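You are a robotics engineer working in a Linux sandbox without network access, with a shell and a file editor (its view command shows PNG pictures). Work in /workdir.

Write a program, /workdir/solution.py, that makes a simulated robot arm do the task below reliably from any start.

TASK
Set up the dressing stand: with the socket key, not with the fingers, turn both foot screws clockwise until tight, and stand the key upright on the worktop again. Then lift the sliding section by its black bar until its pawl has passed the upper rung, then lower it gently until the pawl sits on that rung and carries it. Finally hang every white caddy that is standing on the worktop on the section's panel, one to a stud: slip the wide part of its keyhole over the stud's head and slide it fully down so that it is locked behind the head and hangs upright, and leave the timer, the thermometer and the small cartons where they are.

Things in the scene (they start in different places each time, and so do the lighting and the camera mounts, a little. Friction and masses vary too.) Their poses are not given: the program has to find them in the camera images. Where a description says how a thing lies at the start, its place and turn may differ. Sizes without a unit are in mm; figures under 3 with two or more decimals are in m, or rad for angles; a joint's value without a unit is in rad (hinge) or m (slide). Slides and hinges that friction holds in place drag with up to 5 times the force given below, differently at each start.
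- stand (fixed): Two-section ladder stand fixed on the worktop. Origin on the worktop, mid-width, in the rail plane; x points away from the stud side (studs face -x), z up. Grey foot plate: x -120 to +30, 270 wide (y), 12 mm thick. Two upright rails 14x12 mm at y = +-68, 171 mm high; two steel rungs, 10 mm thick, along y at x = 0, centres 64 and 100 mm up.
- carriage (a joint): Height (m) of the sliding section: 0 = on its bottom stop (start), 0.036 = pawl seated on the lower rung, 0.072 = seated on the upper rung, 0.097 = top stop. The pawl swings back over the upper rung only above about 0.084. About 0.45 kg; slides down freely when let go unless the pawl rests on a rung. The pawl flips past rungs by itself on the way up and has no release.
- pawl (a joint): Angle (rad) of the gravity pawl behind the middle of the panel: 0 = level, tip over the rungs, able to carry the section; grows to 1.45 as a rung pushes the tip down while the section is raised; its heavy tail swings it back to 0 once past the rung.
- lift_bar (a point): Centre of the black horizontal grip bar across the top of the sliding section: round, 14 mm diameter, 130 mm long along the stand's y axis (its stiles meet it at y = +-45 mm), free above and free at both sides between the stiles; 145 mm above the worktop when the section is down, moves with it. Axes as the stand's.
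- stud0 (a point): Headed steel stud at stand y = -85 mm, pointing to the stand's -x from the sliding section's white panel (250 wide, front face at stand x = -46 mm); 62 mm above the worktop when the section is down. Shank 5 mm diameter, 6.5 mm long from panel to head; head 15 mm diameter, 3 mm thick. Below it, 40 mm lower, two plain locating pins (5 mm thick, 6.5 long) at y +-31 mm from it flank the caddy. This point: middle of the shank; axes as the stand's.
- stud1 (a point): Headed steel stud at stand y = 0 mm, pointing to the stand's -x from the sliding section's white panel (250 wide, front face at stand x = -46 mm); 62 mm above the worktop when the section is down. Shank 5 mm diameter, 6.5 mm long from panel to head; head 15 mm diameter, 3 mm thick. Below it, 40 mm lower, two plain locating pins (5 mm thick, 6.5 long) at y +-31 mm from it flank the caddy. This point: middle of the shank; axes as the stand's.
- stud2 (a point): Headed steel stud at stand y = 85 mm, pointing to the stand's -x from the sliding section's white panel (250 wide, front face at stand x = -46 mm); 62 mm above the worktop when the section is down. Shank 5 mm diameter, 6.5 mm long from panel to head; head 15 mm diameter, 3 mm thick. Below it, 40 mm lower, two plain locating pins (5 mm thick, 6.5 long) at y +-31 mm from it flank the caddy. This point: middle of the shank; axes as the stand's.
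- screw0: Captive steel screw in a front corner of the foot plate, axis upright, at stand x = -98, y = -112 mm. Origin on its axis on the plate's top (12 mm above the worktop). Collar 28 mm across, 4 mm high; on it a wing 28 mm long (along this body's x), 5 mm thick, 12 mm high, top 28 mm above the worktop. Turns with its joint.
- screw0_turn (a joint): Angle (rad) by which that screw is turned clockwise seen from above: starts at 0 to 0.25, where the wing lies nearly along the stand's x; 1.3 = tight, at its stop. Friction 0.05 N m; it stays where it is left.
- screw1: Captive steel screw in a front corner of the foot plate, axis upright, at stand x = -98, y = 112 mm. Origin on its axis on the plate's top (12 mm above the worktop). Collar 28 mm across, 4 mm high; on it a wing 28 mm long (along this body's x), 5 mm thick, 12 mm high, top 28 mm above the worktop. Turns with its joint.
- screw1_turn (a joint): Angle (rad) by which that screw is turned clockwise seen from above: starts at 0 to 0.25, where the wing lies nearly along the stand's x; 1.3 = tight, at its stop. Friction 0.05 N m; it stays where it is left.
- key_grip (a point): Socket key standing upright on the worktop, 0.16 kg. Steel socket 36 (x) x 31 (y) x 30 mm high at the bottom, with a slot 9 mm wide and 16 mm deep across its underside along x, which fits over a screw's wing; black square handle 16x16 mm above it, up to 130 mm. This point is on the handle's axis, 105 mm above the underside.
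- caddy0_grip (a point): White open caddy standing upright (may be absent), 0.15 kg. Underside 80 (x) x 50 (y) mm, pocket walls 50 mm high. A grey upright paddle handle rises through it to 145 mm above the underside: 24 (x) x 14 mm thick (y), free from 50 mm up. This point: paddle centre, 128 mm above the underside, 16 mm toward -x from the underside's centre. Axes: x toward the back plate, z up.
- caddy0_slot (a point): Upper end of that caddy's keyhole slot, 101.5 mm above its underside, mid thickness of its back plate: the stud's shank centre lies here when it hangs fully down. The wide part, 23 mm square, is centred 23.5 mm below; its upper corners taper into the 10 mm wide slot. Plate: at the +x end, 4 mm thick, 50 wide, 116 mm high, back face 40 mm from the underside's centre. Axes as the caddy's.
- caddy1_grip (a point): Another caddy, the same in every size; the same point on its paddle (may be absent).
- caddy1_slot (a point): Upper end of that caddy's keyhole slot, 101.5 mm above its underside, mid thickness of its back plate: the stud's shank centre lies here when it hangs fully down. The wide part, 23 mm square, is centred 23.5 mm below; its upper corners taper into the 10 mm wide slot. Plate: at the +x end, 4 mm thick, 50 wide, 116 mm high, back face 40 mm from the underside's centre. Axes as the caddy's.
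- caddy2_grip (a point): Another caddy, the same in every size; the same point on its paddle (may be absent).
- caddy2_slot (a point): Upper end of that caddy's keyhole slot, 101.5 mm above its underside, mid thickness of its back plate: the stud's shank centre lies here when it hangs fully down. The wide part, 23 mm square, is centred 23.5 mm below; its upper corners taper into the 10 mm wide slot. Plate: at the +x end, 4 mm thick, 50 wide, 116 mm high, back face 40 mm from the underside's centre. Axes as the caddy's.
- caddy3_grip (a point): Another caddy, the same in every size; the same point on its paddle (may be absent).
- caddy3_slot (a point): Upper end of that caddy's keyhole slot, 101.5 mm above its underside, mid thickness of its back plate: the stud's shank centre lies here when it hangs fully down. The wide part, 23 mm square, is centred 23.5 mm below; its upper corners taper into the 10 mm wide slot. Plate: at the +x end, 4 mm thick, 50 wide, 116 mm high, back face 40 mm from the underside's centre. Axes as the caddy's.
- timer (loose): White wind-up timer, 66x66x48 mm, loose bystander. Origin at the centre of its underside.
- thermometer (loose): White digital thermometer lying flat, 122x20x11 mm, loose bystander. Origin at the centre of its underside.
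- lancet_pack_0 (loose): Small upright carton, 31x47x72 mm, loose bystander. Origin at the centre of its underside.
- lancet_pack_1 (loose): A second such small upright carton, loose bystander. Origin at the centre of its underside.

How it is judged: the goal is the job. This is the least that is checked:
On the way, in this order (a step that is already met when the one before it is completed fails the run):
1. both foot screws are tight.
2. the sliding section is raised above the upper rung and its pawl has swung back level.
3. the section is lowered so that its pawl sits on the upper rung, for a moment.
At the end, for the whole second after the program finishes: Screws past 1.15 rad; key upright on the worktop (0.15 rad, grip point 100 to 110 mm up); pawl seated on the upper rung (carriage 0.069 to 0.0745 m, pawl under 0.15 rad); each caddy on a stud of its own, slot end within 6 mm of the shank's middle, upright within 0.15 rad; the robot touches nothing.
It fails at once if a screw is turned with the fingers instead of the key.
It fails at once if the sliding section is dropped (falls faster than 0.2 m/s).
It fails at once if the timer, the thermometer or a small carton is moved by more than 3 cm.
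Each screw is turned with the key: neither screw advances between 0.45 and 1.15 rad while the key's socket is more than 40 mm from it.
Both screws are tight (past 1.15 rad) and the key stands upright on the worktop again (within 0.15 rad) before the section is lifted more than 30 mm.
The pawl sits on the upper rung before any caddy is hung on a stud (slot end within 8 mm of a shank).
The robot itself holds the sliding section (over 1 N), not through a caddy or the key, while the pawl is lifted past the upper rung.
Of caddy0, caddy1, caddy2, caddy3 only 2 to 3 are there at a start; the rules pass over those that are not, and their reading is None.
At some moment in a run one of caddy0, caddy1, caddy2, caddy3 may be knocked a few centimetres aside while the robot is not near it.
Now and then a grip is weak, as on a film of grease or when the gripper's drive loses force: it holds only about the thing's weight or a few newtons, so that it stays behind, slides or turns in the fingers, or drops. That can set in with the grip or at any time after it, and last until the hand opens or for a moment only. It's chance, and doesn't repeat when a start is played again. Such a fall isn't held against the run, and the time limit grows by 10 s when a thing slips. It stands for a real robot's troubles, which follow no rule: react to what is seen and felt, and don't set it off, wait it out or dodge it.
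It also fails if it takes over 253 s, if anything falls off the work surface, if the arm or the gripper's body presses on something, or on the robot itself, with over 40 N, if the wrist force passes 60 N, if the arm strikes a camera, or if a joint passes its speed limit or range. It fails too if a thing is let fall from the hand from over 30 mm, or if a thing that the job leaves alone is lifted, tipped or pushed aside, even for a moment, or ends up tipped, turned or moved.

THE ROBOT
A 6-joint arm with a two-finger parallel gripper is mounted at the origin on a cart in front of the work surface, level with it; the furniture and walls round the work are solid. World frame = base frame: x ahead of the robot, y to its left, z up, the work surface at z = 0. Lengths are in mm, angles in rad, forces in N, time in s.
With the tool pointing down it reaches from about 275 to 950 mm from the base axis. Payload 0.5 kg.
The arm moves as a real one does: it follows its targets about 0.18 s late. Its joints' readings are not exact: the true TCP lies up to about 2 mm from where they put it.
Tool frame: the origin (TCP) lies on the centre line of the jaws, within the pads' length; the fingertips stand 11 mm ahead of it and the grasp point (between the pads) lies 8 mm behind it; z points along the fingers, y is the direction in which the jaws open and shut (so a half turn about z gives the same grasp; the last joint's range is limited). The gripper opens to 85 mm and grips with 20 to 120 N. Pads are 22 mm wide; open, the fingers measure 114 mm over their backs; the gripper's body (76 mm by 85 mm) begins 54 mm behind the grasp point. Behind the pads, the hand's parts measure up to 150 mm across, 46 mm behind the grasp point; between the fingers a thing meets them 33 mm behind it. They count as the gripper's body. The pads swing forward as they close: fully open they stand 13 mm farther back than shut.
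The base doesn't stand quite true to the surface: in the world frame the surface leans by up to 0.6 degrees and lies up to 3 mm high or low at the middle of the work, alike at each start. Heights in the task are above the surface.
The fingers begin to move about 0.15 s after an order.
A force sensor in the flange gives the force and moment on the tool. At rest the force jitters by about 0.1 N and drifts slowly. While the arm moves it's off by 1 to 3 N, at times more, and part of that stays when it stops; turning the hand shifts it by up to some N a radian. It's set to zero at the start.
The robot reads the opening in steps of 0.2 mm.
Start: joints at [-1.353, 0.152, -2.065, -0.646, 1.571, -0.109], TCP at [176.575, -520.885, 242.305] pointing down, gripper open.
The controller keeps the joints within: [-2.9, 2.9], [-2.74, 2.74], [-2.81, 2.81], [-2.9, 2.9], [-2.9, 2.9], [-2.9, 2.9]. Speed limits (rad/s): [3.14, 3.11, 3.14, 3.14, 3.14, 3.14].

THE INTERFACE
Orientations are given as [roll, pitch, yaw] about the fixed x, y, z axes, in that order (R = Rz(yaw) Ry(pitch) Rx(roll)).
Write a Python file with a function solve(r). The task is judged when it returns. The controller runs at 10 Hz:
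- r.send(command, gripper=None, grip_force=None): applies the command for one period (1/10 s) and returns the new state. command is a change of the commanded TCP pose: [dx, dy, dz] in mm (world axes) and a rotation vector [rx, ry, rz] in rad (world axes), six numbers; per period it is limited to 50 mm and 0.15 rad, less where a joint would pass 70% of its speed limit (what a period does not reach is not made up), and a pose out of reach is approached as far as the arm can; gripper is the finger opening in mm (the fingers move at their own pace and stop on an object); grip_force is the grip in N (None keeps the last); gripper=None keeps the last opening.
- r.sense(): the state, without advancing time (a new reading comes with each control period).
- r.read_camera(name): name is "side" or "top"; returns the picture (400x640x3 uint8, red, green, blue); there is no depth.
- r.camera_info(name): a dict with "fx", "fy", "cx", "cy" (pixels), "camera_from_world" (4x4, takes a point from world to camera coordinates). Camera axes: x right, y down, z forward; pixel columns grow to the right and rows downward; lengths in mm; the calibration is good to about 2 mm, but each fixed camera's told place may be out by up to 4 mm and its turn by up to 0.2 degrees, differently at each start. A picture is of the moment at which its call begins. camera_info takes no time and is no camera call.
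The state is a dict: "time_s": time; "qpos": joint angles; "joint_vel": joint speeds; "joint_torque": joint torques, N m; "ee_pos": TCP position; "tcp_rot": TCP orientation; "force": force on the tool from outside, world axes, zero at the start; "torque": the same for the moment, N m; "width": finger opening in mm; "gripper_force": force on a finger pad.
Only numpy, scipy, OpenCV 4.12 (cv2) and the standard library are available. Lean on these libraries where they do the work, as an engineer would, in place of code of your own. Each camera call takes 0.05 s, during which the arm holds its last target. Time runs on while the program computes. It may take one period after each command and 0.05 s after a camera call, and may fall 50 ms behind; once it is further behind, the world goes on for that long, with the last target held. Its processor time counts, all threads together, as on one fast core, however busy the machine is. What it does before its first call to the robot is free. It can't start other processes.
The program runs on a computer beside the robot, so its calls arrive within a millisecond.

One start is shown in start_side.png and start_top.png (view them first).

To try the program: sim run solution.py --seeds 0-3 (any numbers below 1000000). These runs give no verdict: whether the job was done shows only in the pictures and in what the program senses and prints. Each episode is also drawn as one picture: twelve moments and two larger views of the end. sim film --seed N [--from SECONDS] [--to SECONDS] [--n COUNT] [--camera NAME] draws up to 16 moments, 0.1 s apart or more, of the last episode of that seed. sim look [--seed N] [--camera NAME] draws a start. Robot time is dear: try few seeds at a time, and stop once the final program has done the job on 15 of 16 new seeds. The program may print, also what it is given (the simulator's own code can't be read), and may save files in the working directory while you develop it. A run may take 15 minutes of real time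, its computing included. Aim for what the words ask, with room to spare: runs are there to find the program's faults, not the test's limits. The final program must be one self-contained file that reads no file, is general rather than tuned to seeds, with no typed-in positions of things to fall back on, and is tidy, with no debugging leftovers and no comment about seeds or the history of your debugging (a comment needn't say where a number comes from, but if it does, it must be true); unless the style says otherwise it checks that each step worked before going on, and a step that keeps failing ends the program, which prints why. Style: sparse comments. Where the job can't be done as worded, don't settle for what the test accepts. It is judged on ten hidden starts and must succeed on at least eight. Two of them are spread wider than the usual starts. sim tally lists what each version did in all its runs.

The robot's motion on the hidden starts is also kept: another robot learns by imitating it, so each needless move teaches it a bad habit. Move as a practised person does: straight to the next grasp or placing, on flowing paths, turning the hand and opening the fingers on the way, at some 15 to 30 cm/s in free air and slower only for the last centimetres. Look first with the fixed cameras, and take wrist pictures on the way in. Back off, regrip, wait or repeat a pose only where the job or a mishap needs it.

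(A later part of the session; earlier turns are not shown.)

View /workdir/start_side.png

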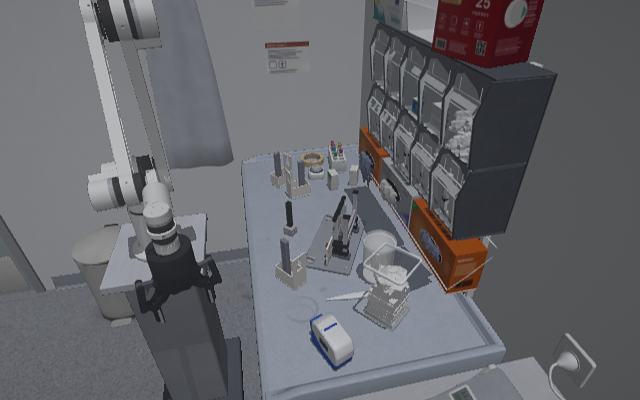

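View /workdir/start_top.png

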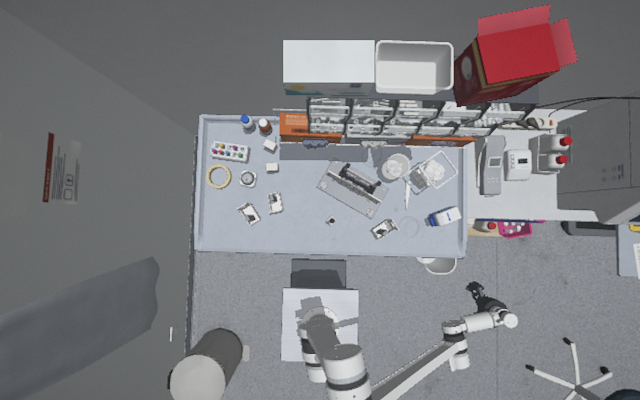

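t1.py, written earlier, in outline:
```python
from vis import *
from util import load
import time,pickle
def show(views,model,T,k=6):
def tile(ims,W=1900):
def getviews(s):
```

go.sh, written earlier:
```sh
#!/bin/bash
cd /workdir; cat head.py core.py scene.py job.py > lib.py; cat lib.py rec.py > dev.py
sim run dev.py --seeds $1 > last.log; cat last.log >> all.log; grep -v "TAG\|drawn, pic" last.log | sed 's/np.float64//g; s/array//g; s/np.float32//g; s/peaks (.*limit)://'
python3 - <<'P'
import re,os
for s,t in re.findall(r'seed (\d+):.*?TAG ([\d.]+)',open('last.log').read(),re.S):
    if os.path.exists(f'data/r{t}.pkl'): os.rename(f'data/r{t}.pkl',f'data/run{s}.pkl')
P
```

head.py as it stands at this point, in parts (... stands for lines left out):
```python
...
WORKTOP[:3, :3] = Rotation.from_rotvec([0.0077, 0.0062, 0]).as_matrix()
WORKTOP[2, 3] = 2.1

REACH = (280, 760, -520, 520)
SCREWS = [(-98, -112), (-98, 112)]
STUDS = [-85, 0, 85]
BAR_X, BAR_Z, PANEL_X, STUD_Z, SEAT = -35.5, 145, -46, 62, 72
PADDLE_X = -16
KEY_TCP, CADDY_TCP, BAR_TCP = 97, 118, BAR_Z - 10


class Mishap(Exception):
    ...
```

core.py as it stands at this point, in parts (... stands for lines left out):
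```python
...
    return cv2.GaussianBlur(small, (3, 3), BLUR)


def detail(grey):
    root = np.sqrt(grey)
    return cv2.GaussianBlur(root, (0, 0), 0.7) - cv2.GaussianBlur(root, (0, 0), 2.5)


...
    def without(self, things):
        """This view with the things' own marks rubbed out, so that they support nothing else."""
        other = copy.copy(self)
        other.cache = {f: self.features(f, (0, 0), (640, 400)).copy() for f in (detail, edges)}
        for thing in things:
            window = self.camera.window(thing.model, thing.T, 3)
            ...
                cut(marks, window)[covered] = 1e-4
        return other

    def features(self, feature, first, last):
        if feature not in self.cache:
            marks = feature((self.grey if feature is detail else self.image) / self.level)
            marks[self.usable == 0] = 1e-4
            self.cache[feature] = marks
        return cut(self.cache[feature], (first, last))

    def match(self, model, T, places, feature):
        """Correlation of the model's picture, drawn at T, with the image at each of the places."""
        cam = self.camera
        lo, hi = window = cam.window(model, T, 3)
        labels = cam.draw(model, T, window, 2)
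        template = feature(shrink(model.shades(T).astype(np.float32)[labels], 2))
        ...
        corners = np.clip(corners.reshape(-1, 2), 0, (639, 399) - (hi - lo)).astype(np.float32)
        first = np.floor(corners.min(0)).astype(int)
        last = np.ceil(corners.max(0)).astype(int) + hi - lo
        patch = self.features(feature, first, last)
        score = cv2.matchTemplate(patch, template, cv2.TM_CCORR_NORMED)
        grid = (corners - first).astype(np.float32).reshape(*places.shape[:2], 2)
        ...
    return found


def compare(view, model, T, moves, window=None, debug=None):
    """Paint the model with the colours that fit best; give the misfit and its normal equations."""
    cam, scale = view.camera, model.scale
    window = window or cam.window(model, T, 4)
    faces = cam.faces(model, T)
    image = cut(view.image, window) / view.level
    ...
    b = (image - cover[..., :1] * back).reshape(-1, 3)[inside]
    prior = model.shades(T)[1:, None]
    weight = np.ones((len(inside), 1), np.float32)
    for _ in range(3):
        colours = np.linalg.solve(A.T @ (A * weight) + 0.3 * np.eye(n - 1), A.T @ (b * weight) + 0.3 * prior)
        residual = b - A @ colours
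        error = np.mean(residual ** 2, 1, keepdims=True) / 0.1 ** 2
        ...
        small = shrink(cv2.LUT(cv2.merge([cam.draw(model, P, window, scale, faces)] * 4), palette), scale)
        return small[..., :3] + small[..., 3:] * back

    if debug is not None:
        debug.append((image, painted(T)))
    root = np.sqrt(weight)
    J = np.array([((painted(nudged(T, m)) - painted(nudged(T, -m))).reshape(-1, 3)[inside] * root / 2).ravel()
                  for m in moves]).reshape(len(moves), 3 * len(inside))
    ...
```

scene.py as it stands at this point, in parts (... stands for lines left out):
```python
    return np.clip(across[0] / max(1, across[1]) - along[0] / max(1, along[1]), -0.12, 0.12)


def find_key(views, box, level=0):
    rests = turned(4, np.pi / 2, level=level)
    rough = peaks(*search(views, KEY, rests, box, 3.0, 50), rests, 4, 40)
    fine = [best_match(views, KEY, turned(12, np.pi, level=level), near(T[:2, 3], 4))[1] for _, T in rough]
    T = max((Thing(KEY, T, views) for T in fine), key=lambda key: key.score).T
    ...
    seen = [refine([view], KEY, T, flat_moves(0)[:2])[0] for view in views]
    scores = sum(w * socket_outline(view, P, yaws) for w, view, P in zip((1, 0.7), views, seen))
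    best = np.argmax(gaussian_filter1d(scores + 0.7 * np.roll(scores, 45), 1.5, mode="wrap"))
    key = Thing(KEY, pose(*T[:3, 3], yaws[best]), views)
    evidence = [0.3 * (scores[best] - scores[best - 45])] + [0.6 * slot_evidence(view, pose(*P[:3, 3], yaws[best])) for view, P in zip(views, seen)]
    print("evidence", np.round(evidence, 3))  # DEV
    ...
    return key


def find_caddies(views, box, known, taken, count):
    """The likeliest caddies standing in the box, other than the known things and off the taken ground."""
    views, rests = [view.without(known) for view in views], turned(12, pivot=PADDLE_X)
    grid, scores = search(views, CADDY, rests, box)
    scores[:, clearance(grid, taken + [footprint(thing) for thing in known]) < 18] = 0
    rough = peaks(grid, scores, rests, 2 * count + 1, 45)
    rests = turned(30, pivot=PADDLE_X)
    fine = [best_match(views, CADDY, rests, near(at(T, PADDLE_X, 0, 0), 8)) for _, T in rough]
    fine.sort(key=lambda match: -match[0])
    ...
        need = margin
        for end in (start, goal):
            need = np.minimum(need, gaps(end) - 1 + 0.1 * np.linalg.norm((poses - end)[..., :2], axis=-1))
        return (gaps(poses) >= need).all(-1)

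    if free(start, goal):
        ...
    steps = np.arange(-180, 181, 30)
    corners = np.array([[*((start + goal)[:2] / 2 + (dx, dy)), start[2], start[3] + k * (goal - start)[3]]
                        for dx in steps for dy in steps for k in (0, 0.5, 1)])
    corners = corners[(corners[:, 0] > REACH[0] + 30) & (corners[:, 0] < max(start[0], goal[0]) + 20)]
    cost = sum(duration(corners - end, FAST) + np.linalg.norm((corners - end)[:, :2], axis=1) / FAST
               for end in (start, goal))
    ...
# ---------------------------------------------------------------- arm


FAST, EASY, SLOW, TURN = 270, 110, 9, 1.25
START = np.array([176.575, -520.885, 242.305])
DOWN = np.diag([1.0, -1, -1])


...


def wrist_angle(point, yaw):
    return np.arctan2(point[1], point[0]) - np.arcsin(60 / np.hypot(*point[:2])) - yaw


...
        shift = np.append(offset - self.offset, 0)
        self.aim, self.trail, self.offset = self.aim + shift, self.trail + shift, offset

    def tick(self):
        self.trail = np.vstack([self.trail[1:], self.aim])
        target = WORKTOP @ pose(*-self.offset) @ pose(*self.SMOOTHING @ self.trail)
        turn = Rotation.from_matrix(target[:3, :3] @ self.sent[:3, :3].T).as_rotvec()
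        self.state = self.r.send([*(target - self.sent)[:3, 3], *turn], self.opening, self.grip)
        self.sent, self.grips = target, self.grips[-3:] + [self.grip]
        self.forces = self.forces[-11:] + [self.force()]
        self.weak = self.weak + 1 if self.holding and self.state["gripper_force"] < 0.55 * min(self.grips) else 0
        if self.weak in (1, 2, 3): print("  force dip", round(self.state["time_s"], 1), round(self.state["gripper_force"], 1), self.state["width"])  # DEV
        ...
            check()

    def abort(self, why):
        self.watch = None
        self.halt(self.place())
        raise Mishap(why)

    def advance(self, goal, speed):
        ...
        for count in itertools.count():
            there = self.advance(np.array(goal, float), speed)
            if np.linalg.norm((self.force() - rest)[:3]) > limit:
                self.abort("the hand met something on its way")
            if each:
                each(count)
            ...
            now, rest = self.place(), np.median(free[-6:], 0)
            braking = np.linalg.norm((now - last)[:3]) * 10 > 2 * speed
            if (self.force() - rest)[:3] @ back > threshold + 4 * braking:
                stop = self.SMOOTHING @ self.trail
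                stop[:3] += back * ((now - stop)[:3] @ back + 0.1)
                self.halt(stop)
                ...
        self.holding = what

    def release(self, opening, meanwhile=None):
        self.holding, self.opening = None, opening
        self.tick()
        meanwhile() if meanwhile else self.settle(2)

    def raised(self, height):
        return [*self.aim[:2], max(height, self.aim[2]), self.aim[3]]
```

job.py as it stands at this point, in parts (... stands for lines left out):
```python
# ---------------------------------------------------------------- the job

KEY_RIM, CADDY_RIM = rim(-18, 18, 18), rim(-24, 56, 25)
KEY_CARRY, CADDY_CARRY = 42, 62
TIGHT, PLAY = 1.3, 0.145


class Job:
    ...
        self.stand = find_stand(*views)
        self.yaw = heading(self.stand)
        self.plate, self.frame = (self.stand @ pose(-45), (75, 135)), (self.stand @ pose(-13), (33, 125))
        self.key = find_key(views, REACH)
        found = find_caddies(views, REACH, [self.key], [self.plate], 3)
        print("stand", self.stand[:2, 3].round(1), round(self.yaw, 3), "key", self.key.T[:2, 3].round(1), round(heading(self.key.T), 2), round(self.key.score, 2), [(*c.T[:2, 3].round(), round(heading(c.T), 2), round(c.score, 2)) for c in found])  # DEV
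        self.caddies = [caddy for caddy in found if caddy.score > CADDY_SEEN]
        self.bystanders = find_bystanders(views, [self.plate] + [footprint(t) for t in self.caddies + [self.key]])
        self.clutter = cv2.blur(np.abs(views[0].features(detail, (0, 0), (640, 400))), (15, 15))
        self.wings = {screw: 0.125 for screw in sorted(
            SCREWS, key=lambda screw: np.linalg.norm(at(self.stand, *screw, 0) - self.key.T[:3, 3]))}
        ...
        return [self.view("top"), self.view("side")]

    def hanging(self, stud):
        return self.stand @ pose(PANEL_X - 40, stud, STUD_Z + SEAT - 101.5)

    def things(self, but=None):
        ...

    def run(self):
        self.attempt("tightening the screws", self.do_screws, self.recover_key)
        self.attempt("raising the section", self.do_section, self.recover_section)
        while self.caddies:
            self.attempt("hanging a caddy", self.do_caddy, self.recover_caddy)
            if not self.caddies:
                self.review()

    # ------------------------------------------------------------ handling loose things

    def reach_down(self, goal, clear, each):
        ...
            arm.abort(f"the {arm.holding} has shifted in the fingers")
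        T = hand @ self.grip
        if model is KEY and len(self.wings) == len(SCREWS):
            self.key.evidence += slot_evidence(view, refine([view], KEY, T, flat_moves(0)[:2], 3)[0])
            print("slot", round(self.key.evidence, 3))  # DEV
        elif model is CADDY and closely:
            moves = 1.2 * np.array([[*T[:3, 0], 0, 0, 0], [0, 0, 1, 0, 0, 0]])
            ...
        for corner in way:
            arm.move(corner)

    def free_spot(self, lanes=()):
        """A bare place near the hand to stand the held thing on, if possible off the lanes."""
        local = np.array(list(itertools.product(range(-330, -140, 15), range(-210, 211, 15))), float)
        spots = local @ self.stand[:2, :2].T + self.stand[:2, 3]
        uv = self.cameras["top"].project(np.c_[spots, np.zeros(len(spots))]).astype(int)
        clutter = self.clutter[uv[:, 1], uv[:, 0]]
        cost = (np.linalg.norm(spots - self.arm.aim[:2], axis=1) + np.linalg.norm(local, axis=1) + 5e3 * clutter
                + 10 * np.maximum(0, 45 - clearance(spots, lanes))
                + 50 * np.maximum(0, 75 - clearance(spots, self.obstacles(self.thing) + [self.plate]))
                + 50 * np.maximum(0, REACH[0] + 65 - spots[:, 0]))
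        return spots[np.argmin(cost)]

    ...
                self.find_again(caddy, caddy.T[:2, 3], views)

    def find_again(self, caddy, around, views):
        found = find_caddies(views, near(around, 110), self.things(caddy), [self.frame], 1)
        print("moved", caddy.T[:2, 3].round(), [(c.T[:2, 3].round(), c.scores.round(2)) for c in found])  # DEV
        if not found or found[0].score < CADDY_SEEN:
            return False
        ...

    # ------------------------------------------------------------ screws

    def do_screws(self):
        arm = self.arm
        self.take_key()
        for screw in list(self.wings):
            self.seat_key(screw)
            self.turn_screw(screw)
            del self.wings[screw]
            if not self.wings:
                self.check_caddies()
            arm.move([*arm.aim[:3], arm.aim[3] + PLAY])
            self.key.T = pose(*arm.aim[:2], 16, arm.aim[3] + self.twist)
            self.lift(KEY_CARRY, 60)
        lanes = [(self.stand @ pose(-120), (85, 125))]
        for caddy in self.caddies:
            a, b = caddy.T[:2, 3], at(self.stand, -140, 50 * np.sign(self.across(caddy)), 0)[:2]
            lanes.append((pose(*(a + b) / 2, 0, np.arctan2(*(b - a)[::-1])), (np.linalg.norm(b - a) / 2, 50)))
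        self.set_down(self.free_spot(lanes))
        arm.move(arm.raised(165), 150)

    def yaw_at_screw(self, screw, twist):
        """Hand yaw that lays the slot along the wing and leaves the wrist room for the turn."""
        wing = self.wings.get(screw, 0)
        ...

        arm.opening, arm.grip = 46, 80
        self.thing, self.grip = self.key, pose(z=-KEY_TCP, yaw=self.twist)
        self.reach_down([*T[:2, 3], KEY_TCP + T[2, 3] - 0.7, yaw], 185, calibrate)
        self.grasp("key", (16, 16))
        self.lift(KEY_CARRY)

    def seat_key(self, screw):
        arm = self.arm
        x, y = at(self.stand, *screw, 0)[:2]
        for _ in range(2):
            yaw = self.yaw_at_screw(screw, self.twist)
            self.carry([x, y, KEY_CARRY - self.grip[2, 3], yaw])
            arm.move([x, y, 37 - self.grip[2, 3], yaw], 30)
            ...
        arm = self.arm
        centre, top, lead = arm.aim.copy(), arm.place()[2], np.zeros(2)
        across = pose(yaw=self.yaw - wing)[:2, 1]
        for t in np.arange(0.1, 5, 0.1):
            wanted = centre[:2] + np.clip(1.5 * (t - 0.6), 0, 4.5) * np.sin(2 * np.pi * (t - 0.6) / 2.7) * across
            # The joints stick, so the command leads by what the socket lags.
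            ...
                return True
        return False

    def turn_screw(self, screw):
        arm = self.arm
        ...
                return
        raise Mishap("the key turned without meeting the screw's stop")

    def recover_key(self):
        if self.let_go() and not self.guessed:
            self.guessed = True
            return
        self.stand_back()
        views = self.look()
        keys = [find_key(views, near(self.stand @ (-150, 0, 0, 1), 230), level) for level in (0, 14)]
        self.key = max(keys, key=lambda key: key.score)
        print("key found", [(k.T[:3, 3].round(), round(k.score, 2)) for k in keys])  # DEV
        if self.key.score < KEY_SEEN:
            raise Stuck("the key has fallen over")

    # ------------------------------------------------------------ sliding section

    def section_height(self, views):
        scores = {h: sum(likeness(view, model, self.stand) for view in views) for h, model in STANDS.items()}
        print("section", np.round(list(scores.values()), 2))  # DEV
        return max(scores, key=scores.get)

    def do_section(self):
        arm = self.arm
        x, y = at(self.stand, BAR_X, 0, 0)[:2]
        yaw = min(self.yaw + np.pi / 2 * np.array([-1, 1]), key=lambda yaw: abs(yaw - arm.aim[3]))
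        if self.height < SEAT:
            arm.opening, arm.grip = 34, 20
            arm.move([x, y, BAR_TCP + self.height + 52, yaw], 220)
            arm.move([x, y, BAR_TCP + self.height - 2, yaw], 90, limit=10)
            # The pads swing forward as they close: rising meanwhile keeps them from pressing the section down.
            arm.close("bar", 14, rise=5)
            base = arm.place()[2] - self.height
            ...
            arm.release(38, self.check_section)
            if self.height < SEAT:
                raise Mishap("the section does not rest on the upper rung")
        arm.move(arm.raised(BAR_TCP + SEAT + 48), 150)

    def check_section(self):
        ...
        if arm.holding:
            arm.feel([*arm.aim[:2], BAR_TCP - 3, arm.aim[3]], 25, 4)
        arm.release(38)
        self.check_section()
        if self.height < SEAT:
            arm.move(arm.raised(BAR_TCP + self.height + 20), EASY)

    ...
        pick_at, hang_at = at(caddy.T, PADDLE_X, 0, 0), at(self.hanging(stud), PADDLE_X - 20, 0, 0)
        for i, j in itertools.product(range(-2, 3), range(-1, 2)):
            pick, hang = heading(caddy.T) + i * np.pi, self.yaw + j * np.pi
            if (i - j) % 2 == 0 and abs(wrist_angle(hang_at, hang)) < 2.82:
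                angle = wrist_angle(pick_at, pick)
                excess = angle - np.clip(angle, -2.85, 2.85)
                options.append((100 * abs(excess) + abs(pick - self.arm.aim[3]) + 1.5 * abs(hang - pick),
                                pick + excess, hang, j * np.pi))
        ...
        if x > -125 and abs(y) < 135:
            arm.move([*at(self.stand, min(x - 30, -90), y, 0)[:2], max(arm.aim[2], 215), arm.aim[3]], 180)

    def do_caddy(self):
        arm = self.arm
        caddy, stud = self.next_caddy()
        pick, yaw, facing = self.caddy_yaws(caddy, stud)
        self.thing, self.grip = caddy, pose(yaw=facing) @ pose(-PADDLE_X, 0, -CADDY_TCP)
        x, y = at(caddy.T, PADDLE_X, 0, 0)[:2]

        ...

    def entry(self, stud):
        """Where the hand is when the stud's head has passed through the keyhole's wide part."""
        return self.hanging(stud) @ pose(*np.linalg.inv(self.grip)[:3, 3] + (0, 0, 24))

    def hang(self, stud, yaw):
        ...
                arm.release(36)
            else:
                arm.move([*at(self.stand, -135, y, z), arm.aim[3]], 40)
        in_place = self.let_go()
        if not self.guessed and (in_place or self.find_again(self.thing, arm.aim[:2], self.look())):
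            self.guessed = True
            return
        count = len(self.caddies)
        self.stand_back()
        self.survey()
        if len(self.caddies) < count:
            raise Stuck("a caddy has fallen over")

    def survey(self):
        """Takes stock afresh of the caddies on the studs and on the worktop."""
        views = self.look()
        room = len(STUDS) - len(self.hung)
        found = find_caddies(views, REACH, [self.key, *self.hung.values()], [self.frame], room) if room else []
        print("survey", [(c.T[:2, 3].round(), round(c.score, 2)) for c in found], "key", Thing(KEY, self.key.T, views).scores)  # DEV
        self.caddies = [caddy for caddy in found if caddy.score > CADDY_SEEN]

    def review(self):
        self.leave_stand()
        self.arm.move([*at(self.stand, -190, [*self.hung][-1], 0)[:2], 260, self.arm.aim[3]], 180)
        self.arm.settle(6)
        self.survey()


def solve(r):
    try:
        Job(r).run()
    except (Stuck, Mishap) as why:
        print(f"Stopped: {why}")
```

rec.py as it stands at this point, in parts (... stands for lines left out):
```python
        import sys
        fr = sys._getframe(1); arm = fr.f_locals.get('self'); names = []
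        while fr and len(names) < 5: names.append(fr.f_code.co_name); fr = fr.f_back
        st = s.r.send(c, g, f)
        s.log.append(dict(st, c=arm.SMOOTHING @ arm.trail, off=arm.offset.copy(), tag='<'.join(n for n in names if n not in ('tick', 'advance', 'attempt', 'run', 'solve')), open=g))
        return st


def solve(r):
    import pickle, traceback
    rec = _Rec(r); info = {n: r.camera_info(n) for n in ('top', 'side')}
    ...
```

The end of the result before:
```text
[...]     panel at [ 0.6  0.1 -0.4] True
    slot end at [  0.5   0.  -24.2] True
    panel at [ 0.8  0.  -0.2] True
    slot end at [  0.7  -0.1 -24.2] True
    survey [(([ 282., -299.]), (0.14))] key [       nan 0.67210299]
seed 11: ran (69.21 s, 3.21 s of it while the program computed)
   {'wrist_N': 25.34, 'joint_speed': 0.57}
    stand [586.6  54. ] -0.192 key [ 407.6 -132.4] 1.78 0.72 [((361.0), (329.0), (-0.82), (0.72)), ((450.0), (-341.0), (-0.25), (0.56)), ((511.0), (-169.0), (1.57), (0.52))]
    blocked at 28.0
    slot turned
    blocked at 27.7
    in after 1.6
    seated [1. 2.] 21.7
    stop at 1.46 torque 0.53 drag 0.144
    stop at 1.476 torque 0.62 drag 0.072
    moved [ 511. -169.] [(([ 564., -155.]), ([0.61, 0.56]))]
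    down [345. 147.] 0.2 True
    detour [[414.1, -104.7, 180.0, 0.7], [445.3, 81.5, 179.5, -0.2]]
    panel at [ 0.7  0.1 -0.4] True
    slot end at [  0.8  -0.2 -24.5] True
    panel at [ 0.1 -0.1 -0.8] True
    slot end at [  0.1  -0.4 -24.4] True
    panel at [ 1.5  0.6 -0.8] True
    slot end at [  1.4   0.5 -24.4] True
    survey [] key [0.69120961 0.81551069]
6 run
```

```bash
cd /workdir; grep -A12 "^seed 11" last.log | grep "evid\|slot"; grep "evidence\|slot [-0-9]" last.log | tr '\n' ' '; f=$(ls -t pics/film_*_9.png | head -1); cp $f z2.png; python3 - <<'E'
import cv2,glob,os,numpy as np
from t1 import tile
ims=[]
for s in range(6,12):
    a=cv2.imread(max(glob.glob(f'pics/film_*_{s}.png'),key=os.path.getmtime));b=a[675:]
    ims+=[cv2.resize(b[150:290,210:400],None,fx=2.4,fy=2.4,interpolation=cv2.INTER_CUBIC),cv2.resize(np.clip(b[160:300,830:1020]*1.3,0,255).astype(np.uint8),None,fx=2.4,fy=2.4,interpolation=cv2.INTER_CUBIC)]
cv2.imwrite('z1.png',tile(ims,1860))
E
```

View /workdir/z1.png

```text
    evidence [0.015 0.024 0.005]
    slot 0.071
    slot 0.073
    slot turned
    evidence [ 0.02  -0.022  0.012]     slot 0.076     slot 0.073     evidence [ 0.031 -0.027 -0.053]     slot 0.132     slot 0.133     evidence [0.029 0.02  0.   ]     slot 0.057     slot 0.09     evidence [0.063 0.001 0.028]     slot 0.128     slot 0.055     evidence [0.025 0.033 0.013]     slot 0.101     slot 0.128     evidence [0.015 0.024 0.005]     slot 0.071     slot 0.073     slot 0.351
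```

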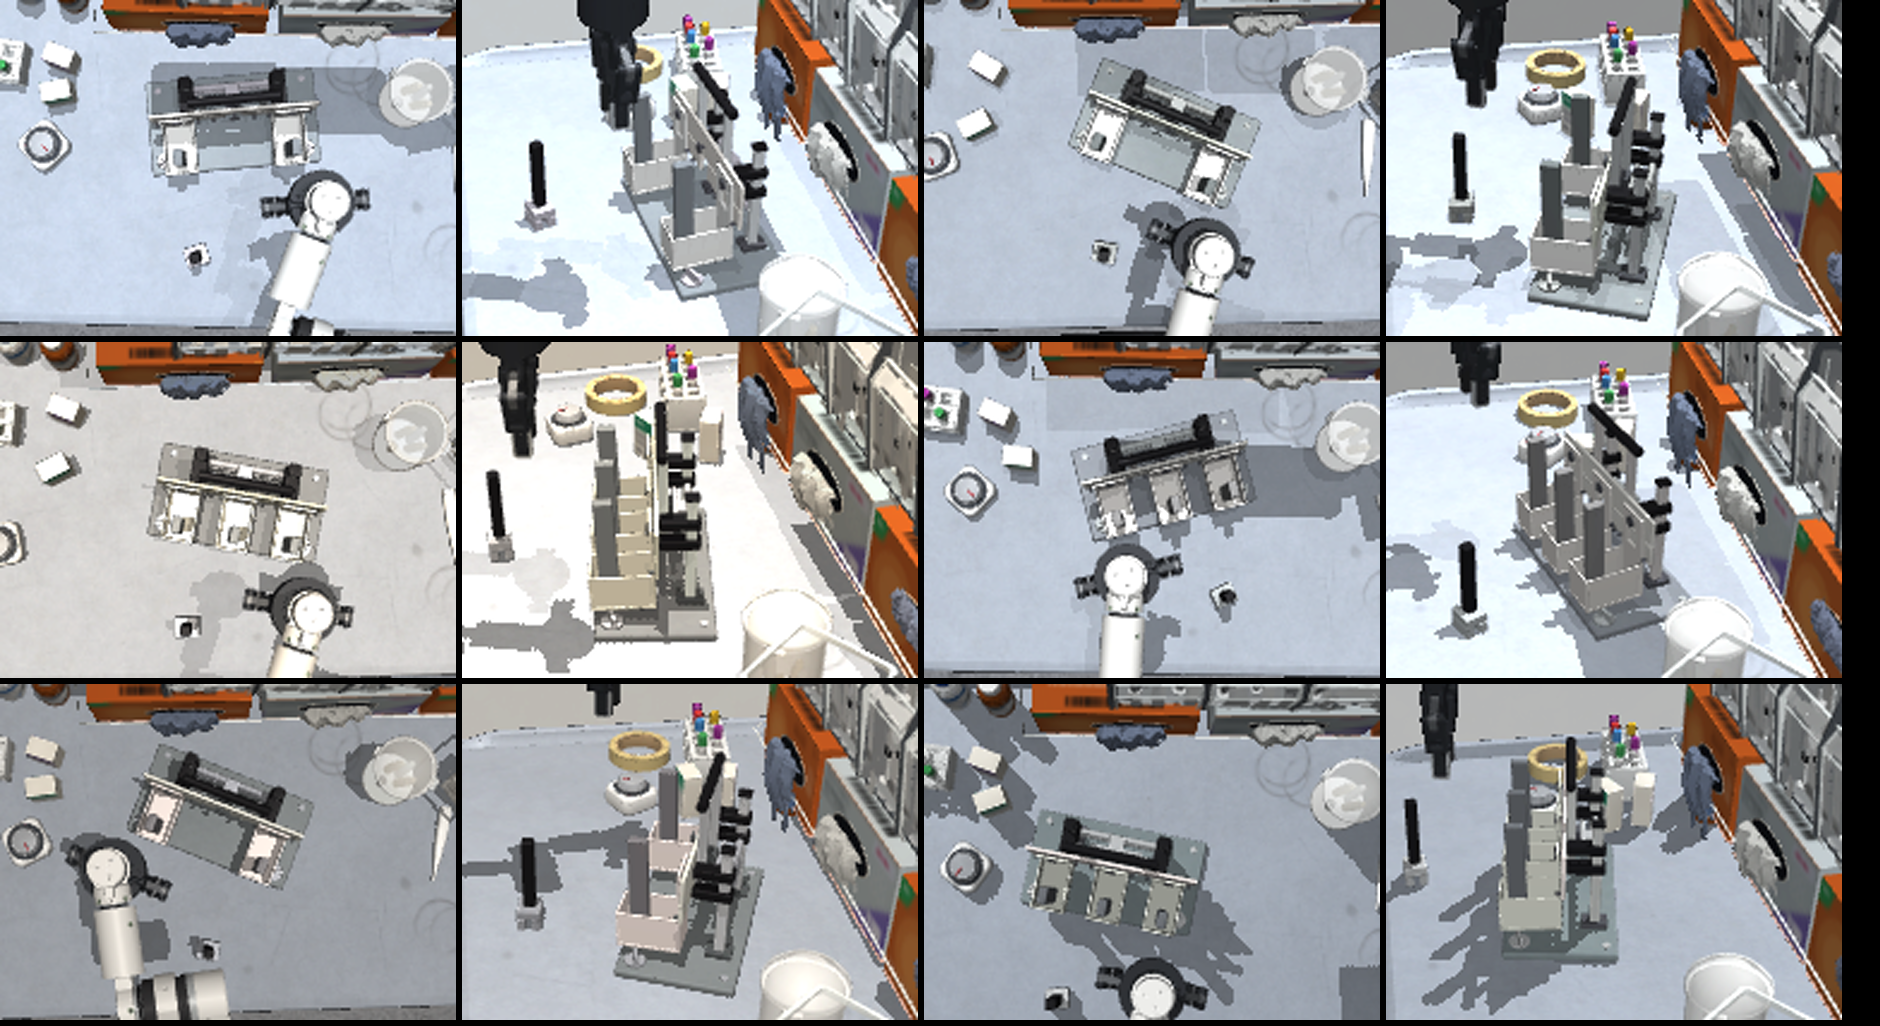

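```bash
cd /workdir; python3 - <<'E'
def sub(s,a,b):
    assert a in s,a
    return s.replace(a,b)
s=open('head.py').read()
s=sub(s,"REACH = (280,","REACH = (298,")
s=sub(s,"PADDLE_X = -16\n","PADDLE_X, SLOT_Z, SLOT_TRAVEL = -16, 101.5, 24\nTIGHT, PLAY = 1.3, 0.145\n")
s=sub(s,"KEY_TCP, CADDY_TCP, BAR_TCP = 97, 118, BAR_Z - 10\n","KEY_TCP, CADDY_TCP, BAR_TCP = 97, 118, BAR_Z - 12\nKEY_CARRY, CADDY_CARRY = 42, 62\n")
open('head.py','w').write(s)

s=open('core.py').read()
s=sub(s,"window=None, debug=None):","debug=None):").replace("window = window or cam.window","window = cam.window")
s=sub(s,"    if debug is not None:\n        debug.append((image, painted(T)))\n","    if debug is not None: debug.append((image, painted(T)))  # DEV\n")
s=sub(s,"def features(self, feature, first, last):","def features(self, feature):").replace("return cut(self.cache[feature], (first, last))","return self.cache[feature]").replace("self.features(feature, first, last)","cut(self.features(feature), (first, last))").replace("self.features(f, (0, 0), (640, 400))","self.features(f)")
s=sub(s,'''def detail(grey):
''','''def detail(grey):
    """Fine light and dark marks, without the broad shading."""
''')
open('core.py','w').write(s)

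s=open('scene.py').read()
s=sub(s,"def find_key(views, box, level=0):\n",'def find_key(views, box, level=0):\n    """The upright key, and the evidence for the direction given to its slot."""\n')
a=s.index('    key = Thing(KEY, pose(*T[:3, 3], yaws[best])');b=s.index('def find_caddies')
s=s[:a]+'''    evidence = 0.3 * (scores[best] - scores[best - 45]) + 0.6 * sum(
        slot_evidence(view, pose(*P[:3, 3], yaws[best])) for view, P in zip(views, seen))
    return Thing(KEY, pose(*T[:3, 3], yaws[best] + np.pi / 2 * (evidence < 0)), views), abs(evidence)


'''+s[b:]
s=sub(s,"known, taken, count):","known, taken, count, level=0):").replace("turned(12, pivot=PADDLE_X)","turned(12, pivot=PADDLE_X, level=level)").replace("turned(30, pivot=PADDLE_X)","turned(30, pivot=PADDLE_X, level=level)")
s=sub(s,"        return (gaps(poses) >= need).all(-1)","        return ((gaps(poses) >= need) & (np.abs(wrist_angle(poses, poses[..., 3])) < WRIST + 0.03)).all(-1)")
s=sub(s,"REACH[0] + 30","REACH[0] + 12")
s=sub(s,"    return np.arctan2(point[1], point[0]) - np.arcsin(60 / np.hypot(*point[:2])) - yaw","""    \"\"\"The last joint's angle with the hand pointing down over the point.\"\"\"
    x, y = point[..., 0], point[..., 1]
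    return np.arctan2(y, x) - np.arcsin(60 / np.hypot(x, y)) - yaw""")
s=sub(s,"270, 110, 9, 1.25\n","270, 110, 9, 1.25\nWRIST = 2.85\n")
a=s.index('        target = WORKTOP @ pose(*-self.offset)');b=s.index('        self.forces = self.forces[-11:]')
s=s[:a]+'''        command = self.command()
        angle = wrist_angle(command, command[3])
        command[3] += angle - np.clip(angle, -WRIST - 0.02, WRIST + 0.02)
        target = WORKTOP @ pose(*-self.offset) @ pose(*command)
        turn = Rotation.from_matrix(target[:3, :3] @ self.sent[:3, :3].T).as_rotvec()
        step = np.concatenate([(target - self.sent)[:3, 3], turn])
        # Staying within the controller's limits keeps `sent` equal to its commanded pose.
        step /= max(1, np.linalg.norm(step[:3]) / 30 / 1.05, np.linalg.norm(turn) / 0.135)
        self.state = self.r.send(step.tolist(), self.opening, self.grip)
        self.sent, self.grips = nudged(self.sent, step), self.grips[-3:] + [self.grip]
'''.replace(" / 30 / 1.05"," / 30")+s[b:]
s=sub(s,"    def tick(self):","    def command(self):\n        return self.SMOOTHING @ self.trail\n\n    def tick(self):").replace("stop = self.SMOOTHING @ self.trail","stop = self.command()")
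s=sub(s,'''        self.watch = None
        self.halt(self.place())
        raise Mishap(why)''','''        self.watch = None
        self.halt(self.command())
        raise Mishap(why)''')
s=sub(s,'''                self.abort("the hand met''','''                self.halt(self.place())
                self.abort("the hand met''')
s=sub(s,"        meanwhile() if meanwhile else self.settle(2)\n","        if meanwhile:\n            meanwhile()\n        else:\n            self.settle(2)\n")
s=sub(s,"self.holding, self.opening = None, opening","self.holding, self.watch, self.opening = None, None, opening")
open('scene.py','w').write(s)

s=open('job.py').read()
s=sub(s,"KEY_CARRY, CADDY_CARRY = 42, 62\nTIGHT, PLAY = 1.3, 0.145\n","")
s=s.replace("self.key.evidence","self.slot_odds")
s=sub(s,"self.key = find_key(views, REACH)","self.key, self.slot_odds = find_key(views, REACH)\n        if self.key.score < KEY_SEEN:\n            raise Stuck(\"the key is not to be seen\")")
s=sub(s,"cv2.blur(np.abs(views[0].features(detail, (0, 0), (640, 400))), (15, 15))","cv2.dilate(np.abs(views[0].without([self.key, *self.caddies]).features(detail)), np.ones((23, 23)))")
s=sub(s,"clutter = self.clutter[uv[:, 1], uv[:, 0]]","clutter = np.clip(self.clutter[uv[:, 1], uv[:, 0]] - 0.01, 0, 0.025)").replace("5e3 * clutter","1e4 * clutter")
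s=sub(s,"REACH[0] + 65","REACH[0] + 50")
s=sub(s,"SEAT - 101.5","SEAT - SLOT_Z").replace("+ (0, 0, 24))","+ (0, 0, SLOT_TRAVEL))")
s=s.replace("BAR_TCP + self.height - 2, yaw]","BAR_TCP + self.height, yaw]").replace("BAR_TCP + self.height + 52","BAR_TCP + self.height + 54").replace("BAR_TCP + SEAT + 48","BAR_TCP + SEAT + 50")
s=sub(s,'''    def free_spot(self, lanes=()):
        """A bare place near the hand to stand the held thing on, if possible off the lanes."""
''','''    def lanes(self):
        """Ground that the caddies will pass over: before the panel, and from each of them to there."""
        lanes = [(self.stand @ pose(-120), (85, 125))]
        for caddy in self.caddies:
            a, b = caddy.T[:2, 3], at(self.stand, -140, 50 * np.sign(self.across(caddy)), 0)[:2]
            lanes.append((pose(*(a + b) / 2, 0, np.arctan2(*(b - a)[::-1])), (np.linalg.norm(b - a) / 2, 50)))
        return lanes

    def free_spot(self):
        """A bare place near the hand to stand the held thing on."""
        lanes = self.lanes() if self.thing is self.key else []
''')
a=s.index('    def do_screws(self)');b=s.index('    def yaw_at_screw')
s=s[:a]+'''    def do_screws(self):
        arm = self.arm
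        if self.wings or self.key.T[2, 3] > 0 or clearance(self.key.T[:2, 3], self.lanes()[:1]) < 30:
            self.take_key()
            for screw in list(self.wings):
                if np.linalg.norm(self.key.T[:3, 3] - at(self.stand, *screw, 16)) > 8:
                    self.lift(KEY_CARRY, 60 if self.key.T[2, 3] else EASY)
                    self.seat_key(screw)
                self.turn_screw(screw)
            self.lift(KEY_CARRY, 60)
            self.set_down(self.free_spot())
        arm.move(arm.raised(165), 150)
        arm.opening = 34
        arm.move(self.at_bar(54), 220)
        view = self.view("side")
        print("key stands", round(likeness(view, KEY, self.key.T, 4), 2), view.shows(KEY, self.key.T))  # DEV
        if not self.guessed and view.shows(KEY, self.key.T) and likeness(view, KEY, self.key.T, 4) < 0.25:
            arm.abort("the key is not standing where it was put")

'''+s[b:]
s=sub(s,'''        self.grasp("key", (16, 16))
        self.lift(KEY_CARRY)
''','''        self.grasp("key", (16, 16))
''')
s=sub(s,'''                self.slot_odds = 1
''','''                self.slot_odds, self.key.T = 1, pose(*arm.aim[:2], 16, self.yaw - TIGHT)
                del self.wings[screw]
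                if not self.wings:
                    self.check_caddies()
                arm.move([*arm.aim[:3], arm.aim[3] + PLAY])
''')
s=sub(s,"        for _ in range(2):\n            yaw = self.yaw_at_screw","        for _ in range(3):\n            yaw = self.yaw_at_screw")
s=sub(s,"for t in np.arange(0.1, 5, 0.1):","for t in np.arange(0.1, 3.4 if self.slot_odds < 0.12 else 6, 0.1):")
s=sub(s,"KEY_TCP + T[2, 3] - 0.7, yaw], 185,","KEY_TCP + T[2, 3] - 0.7, yaw], 185 + T[2, 3],")
a=s.index('    def recover_key');b=s.index('    # ------------------------------------------------------------ sliding')
s=s[:a]+'''    def recover_key(self):
        in_place = self.let_go()
        trusted, self.guessed = in_place and not self.guessed, True
        if trusted:
            return
        self.stand_back()
        views = self.look()
        keys = [find_key(views, near(at(self.stand, -150, 0, 0), 250), level) for level in (0, 12, 16)]
        print("key found", [(k.T[:3, 3].round(), round(k.score, 2)) for k, _ in keys])  # DEV
        on_plate = [clearance(key.T[:2, 3], [self.plate]) < 0 for key, _ in keys]
        on_screw = [min(np.linalg.norm(key.T[:3, 3] - at(self.stand, *s, 16)) for s in SCREWS) < 8 for key, _ in keys]
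        supported = [not on_plate[0], on_plate[1] and not on_screw[1], on_screw[2]]
        self.key, self.slot_odds = max(itertools.compress(keys, supported), key=lambda k: k[0].score, default=keys[0])
        if self.key.score < KEY_SEEN:
            raise Stuck("the key has fallen over")

'''+s[b:]
a=s.index('    def do_section');b=s.index('            # The pads swing')
s=s[:a]+'''    def at_bar(self, above=0):
        yaw = min(self.yaw + np.pi / 2 * np.array([-1, 1]), key=lambda yaw: abs(yaw - self.arm.aim[3]))
        return [*at(self.stand, BAR_X, 0, BAR_TCP + self.height + above), yaw]

    def do_section(self):
        arm = self.arm
        x, y, _, yaw = self.at_bar()
        if self.height < SEAT:
            arm.grip = 20
            arm.move(self.at_bar(), 90, limit=10)
'''+s[b:]
s=sub(s,'''        self.check_section()
        if self.height < SEAT:
            arm.move(arm.raised(BAR_TCP + self.height + 20), EASY)
''','''        self.check_section()
''')
s=sub(s,'''        found = find_caddies(views, near(around, 110), self.things(caddy), [self.frame], 1)
''','''        level = 12 if clearance(around, [self.plate]) < 0 else 0
        found = find_caddies(views, near(around, 110), self.things(caddy), [self.frame], 1, level)
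''')
s=s.replace("angle, -2.85, 2.85","angle, -WRIST, WRIST").replace("hang)) < 2.82","hang)) < WRIST - 0.03")
a=s.index('        in_place = self.let_go()\n        if not self.guessed and (in_place or');b=s.index('def solve(r)')
s=s[:a]+'''        in_place = self.let_go()
        trusted, self.guessed = not self.guessed, True
        if trusted and in_place:
            return
        arm.move(arm.raised(215), 150)
        arm.settle()
        if trusted and self.find_again(self.thing, arm.aim[:2], self.look()):
            return
        self.stand_back()
        self.survey(self.look())

    def survey(self, views):
        room = len(STUDS) - len(self.hung)
        found = find_caddies(views, REACH, [self.key, *self.hung.values()], [self.plate], room) if room else []
        print("survey", [(c.T[:2, 3].round(), round(c.score, 2)) for c in found])  # DEV
        self.caddies = [caddy for caddy in found if caddy.score > CADDY_SEEN]

    def review(self):
        """Withdraws the hand and looks the finished work over."""
        arm = self.arm
        self.leave_stand()
        across = at(np.linalg.inv(self.stand), *arm.aim[:3])[1]
        arm.move([*at(self.stand, -190, across, max(260, arm.aim[2])), arm.aim[3]], 180)
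        arm.settle(6)
        views = self.look()
        self.survey(views)
        print("final", {s: Thing(CADDY, c.T, views).scores.round(2) for s, c in self.hung.items()}, Thing(KEY, self.key.T, views).scores.round(2))  # DEV
        if self.caddies:
            return
        if len(self.hung) < self.counted:
            raise Stuck("a caddy is not standing on the worktop any more and could not be hung")
        for name, thing in (("the key", self.key), *(("a hung caddy", caddy) for caddy in self.hung.values())):
            if (Thing(thing.model, thing.T, views).scores < 0.2).all():
                raise Stuck(f"{name} is not where it was put")


'''+s[b:]
s=sub(s,'''    def do_caddy(self):
        arm = self.arm
''','''    def do_caddy(self):
        if not self.caddies:
            return
        arm = self.arm
''')
s=sub(s,"        self.bystanders =","        self.counted = len(self.caddies)\n        if not self.counted:\n            raise Stuck(\"no caddy is to be seen\")\n        self.bystanders =")
s=sub(s,'''                self.review()
''','''                self.review()
        print(f"Done: screws tight, key standing, section on the upper rung, {len(self.hung)} caddies hung.")
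''')
s=sub(s,'''        self.attempt("raising the section", self.do_section, self.recover_section)
''','''        self.attempt("raising the section", self.do_section, self.recover_section)
        self.guessed = False
''')
open('job.py','w').write(s)
E
cat > inj.py <<'E'


_send, _tag = _Rec.send, {}


def _inject(s, c, g=None, f=None):
    last = s.log[-1] if s.log else None
    tag = last['tag'] if last else ''
    def once(name, cond, after, ticks):
        st = _tag.setdefault(name, [0, 0])
        if cond or st[0] >= after: st[0] += 1
        if st[0] >= after and st[1] < ticks:
            if not st[1]: print('INJECT', name, last['time_s'])
            st[1] += 1
            return True
    if MODE == 0:
        if once('key drop', 'carry<seat_key' in tag, 6, 4): g = 24
        if once('caddy drop', 'carry<do_caddy' in tag, 8, 4): g = 24
    if MODE == 1:
        if once('turn', tag.startswith('turn_screw'), 8, 6): g = 20
        if once('hang', 'feel<hang' in tag, 2, 4): g = 22
    return _send(s, c, g, f)


def _wrapped(s, c, g=None, f=None):
    self = __import__('sys')._getframe(1).f_locals['self']
    return _inject(s, c, g, f)
E
python3 - <<'E'
s=open('/workdir/rec.py').read()
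s=s.replace("        st = s.r.send(c, g, f)\n","        g = _inject(s, g)\n        st = s.r.send(c, g, f)\n")
s+='''

MODE, _tag = None, {}


def _inject(s, g):
    tag = s.log[-1]['tag'] if s.log else ''
    def once(name, cond, after, ticks):
        st = _tag.setdefault(name, [0, 0])
        if cond or st[0] >= after: st[0] += 1
        if st[0] >= after and st[1] < ticks:
            if not st[1]: print('INJECT', name, s.log[-1]['time_s'])
            st[1] += 1
            return True
    if MODE == 0:
        if once('key drop', 'carry<seat_key' in tag, 6, 3): g = 20
        if once('caddy drop', 'carry<do_caddy' in tag, 8, 3): g = 18
    if MODE == 1:
        if once('turn', tag.startswith('turn_screw'), 8, 6): g = 19
    return g
'''
open('/workdir/rec.py','w').write(s)
E
rm inj.py; sed -i 's/cat lib.py rec.py > dev.py/cat lib.py rec.py > dev.py; [ -n "$2" ] \&\& echo -e "$2" >> dev.py/' go.sh; ./go.sh 12-17
```

```text
seed 12: ran (70.25 s, 3.25 s of it while the program computed)
   {'wrist_N': 37.69, 'joint_speed': 0.48}
    stand [593.4  35.8] -0.57 key [448.2 130.7] 0.56 0.88 [((377.0), (243.0), (1.54), (0.74)), ((409.0), (386.0), (-2.68), (0.66)), ((469.0), (-178.0), (-0.35), (0.65))]
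    blocked at 27.9
    in after 1.4
    seated [0.9 1.3] 21.1
    stop at 1.509 torque 0.81 drag 0.144
    in hand 19.0 0.0 score 0.33 gain 0.010
    stop at 1.476 torque 0.68 drag 0.153
    moved [409. 386.] [(([484., 396.]), ([0.83,  nan]))]
    down [354. -60.] 0.2 True
    key stands 0.76 True
    in hand 0.0 -0.05 score 0.33 gain 0.025
    panel at [ 1.3 -0.3 -0.9] True
    slot end at [  1.2  -0.2 -24.3] True
    detour [[478.3, 354.0, 180.0, 1.5], [518.1, 185.0, 179.5, 2.6]]
    panel at [ 0.4 -0.1 -0.5] True
    slot end at [  0.7   0.3 -24.3] True
    hanging a caddy: the hand met something on its way
       at 53.6583
    let go 0.63
    hanging a caddy: the hand met something on its way
       at 54.3083
    let go 0.62
    survey [(([ 469., -178.]), (0.67))]
    detour [[454.1, -172.6, 308.0, -0.3], [426.3, 41.9, 308.0, -0.6], [426.3, 41.9, 179.5, -0.6]]
    panel at [ 0.6  0.1 -0.3] True
    slot end at [  0.5   0.2 -23.5] True
    survey []
    final {0: ([0.38, 0.23]), 85: ([0.53, 0.16]), -85: ([0.4 , 0.46])} [0.77 0.76]
    Done: screws tight, key standing, section on the upper rung, 3 caddies hung.
seed 13: ran (61.73 s, 1.57 s of it while the program computed)
   {'wrist_N': 34.58, 'joint_speed': 0.5}
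    stand [679.5  53.6] -0.0 key [497.2 -36.9] 0.91 0.74 [((379.0), (-318.0), (0.08), (0.74)), ((488.0), (137.0), (-1.1), (0.66)), ((387.0), (261.0), (-1.41), (0.65))]
      force dip 5.8 21.0 15.81
      force dip 5.9 12.9 15.81
      force dip 6.0 12.9 15.81
    tightening the screws: the grip on the key went weak
       at 5.9583
    down [497. -37.] 3.9 True
    let go 0.45
    stop at 1.502 torque 0.7 drag 0.056
    stop at 1.476 torque 0.74 drag 0.222
    detour [[563.0, 64.6, 139.0, -1.4], [424.5, 23.7, 133.0, -1.4]]
    down [424.  24.] -0.4 True
    key stands 0.66 True
    panel at [-0.1 -0.2 -1.1] True
    slot end at [ -0.2  -0.3 -24.4] True
    in hand 0.0 -0.05 score 0.31 gain 0.029
    panel at [-1.1 -0.  -0.6] True
    slot end at [ -0.9  -0.2 -24.8] True
    panel at [-0.6  0.  -0.2] True
    slot end at [ -0.6  -0.  -24.1] True
    survey []
    final {0: ([0.57, 0.17]), 85: ([0.64, 0.24]), -85: ([0.5 , 0.34])} [ nan 0.72]
    Done: screws tight, key standing, section on the upper rung, 3 caddies hung.
seed 14: ran (61.56 s, 3.41 s of it while the program computed)
   {'wrist_N': 27.51, 'joint_speed': 0.46}
    stand [676.   45.7] 0.12 key [453.3 -51.9] 2.3 0.68 [((429.0), (-244.0), (-1.62), (0.62)), ((495.0), (-169.0), (-0.63), (0.51)), ((707.0), (459.0), (1.44), (0.18))]
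      force dip 6.6 8.1 15.81
      force dip 6.7 6.4 15.996
      force dip 6.8 6.4 15.996
    tightening the screws: the grip on the key went weak
       at 6.8
    down [453. -52.] -7.8 False
    let go 0.35
      force dip 10.8 11.7 15.81
      force dip 10.8 10.2 15.81
      force dip 10.9 10.2 15.81
    tightening the screws: the grip on the key went weak
       at 10.95
    down [453. -52.] -7.8 False
    let go 0.36
    slot turned
    stop at 1.499 torque 0.6 drag 0.246
    blocked at 26.2
    in after 0.4
    seated [-1.8  0.1] 21.2
    stop at 1.467 torque 0.48 drag 0.109
    down [476. 203.] -1.6 True
    key stands 0.79 True
    panel at [-0.1  0.2 -1. ] True
    slot end at [ -0.2   0.2 -24.3] True
    panel at [ 0.6  0.1 -0.5] True
    slot end at [  0.6   0.  -24.2] True
    survey [(([712., 369.]), (0.25))]
    final {0: ([0.37, 0.29]), -85: ([0.37, 0.34])} [0.68 0.81]
    Done: screws tight, key standing, section on the upper rung, 2 caddies hung.
seed 15: ran (65.42 s, 3.32 s of it while the program computed)
   {'wrist_N': 36.46, 'joint_speed': 0.51}
    stand [631.2  21.1] 0.369 key [457.7 -76.5] 2.34 0.7 [((481.0), (275.0), (-1.28), (0.71)), ((443.0), (-216.0), (-0.33), (0.69)), ((280.0), (156.0), (-1.7), (0.14))]
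    blocked at 27.9
    slot turned
    stop at 1.478 torque 0.75 drag 0.235
    blocked at 28.1
    in after 5.6
    seated [-0.9 -4.6] 20.5
    stop at 1.483 torque 0.6 drag 0.192
    moved [ 443. -216.] [(([ 508., -252.]), ([0.63, 0.72]))]
    down [384. 119.] 0.2 True
    key stands 0.78 True
    panel at [-1.4  0.2 -0.8] True
    slot end at [ -1.5   0.  -24.3] True
    in hand 0.0 -0.05 score 0.42 gain 0.030
    panel at [-2.3 -0.  -0.4] True
    slot end at [ -2.1  -0.1 -25. ] True
    survey [(([279., 226.]), (0.13))]
    final {-85: ([0.47, 0.37]), 85: ([0.32, 0.48])} [ nan 0.71]
    Done: screws tight, key standing, section on the upper rung, 2 caddies hung.
seed 16: ran (60.54 s, 2.34 s of it while the program computed)
   {'wrist_N': 22.87, 'joint_speed': 0.52}
    stand [672.9 -33.7] -0.162 key [490.9  50.6] 1.43 0.66 [((474.0), (-270.0), (-0.41), (0.69)), ((448.0), (-123.0), (0.6), (0.69)), ((525.0), (217.0), (1.22), (0.61))]
    blocked at 27.9
    in after 0.4
    seated [-0.9 -0. ] 21.8
    stop at 1.516 torque 0.57 drag 0.113
    stop at 1.476 torque 0.63 drag 0.245
    detour [[541.1, -66.6, 139.0, -1.5], [404.1, -4.8, 133.0, -1.5]]
    down [404.  -5.] 0.2 True
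    key stands 0.77 True
    panel at [-0.2  0.4 -1. ] True
    slot end at [ -0.3   0.2 -24. ] True
    panel at [-0.2  0.  -1.1] True
    slot end at [ -0.3  -0.2 -24.4] True
    panel at [ 0.1  0.1 -0.8] True
    slot end at [  0.    0.1 -24.2] True
    survey []
    final {0: ([0.41, 0.25]), 85: ([0.45, 0.27]), -85: ([0.45, 0.41])} [0.48 0.83]
    Done: screws tight, key standing, section on the upper rung, 3 caddies hung.
seed 17: ran (56.19 s, 3.54 s of it while the program computed)
   {'wrist_N': 19.53, 'joint_speed': 0.48}
    stand [675.5  47.2] 0.005 key [451.   64.1] 1.08 0.77 [((427.0), (-262.0), (-1.07), (0.75)), ((426.0), (228.0), (2.92), (0.67)), ((604.0), (-270.0), (1.47), (0.2))]
    stop at 1.5 torque 0.59 drag 0.082
    blocked at 27.6
    in after 0.4
    seated [ 1.4 -0.1] 21.7
    stop at 1.467 torque 0.52 drag 0.213
    down [421. -29.] 0.2 True
    key stands 0.74 True
    panel at [ 1.5  0.  -0.9] True
    slot end at [  1.5  -0.2 -24.3] True
    moved [ 427. -262.] [(([ 368., -255.]), ([0.78, 0.76]))]
    panel at [ 0.3  0.1 -0.7] True
    slot end at [  0.2   0.1 -24.2] True
    survey [(([ 604., -270.]), (0.2))]
    final {85: ([0.46, 0.36]), -85: ([0.5 , 0.42])} [ nan 0.78]
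    Done: screws tight, key standing, section on the upper rung, 2 caddies hung.
6 run
```

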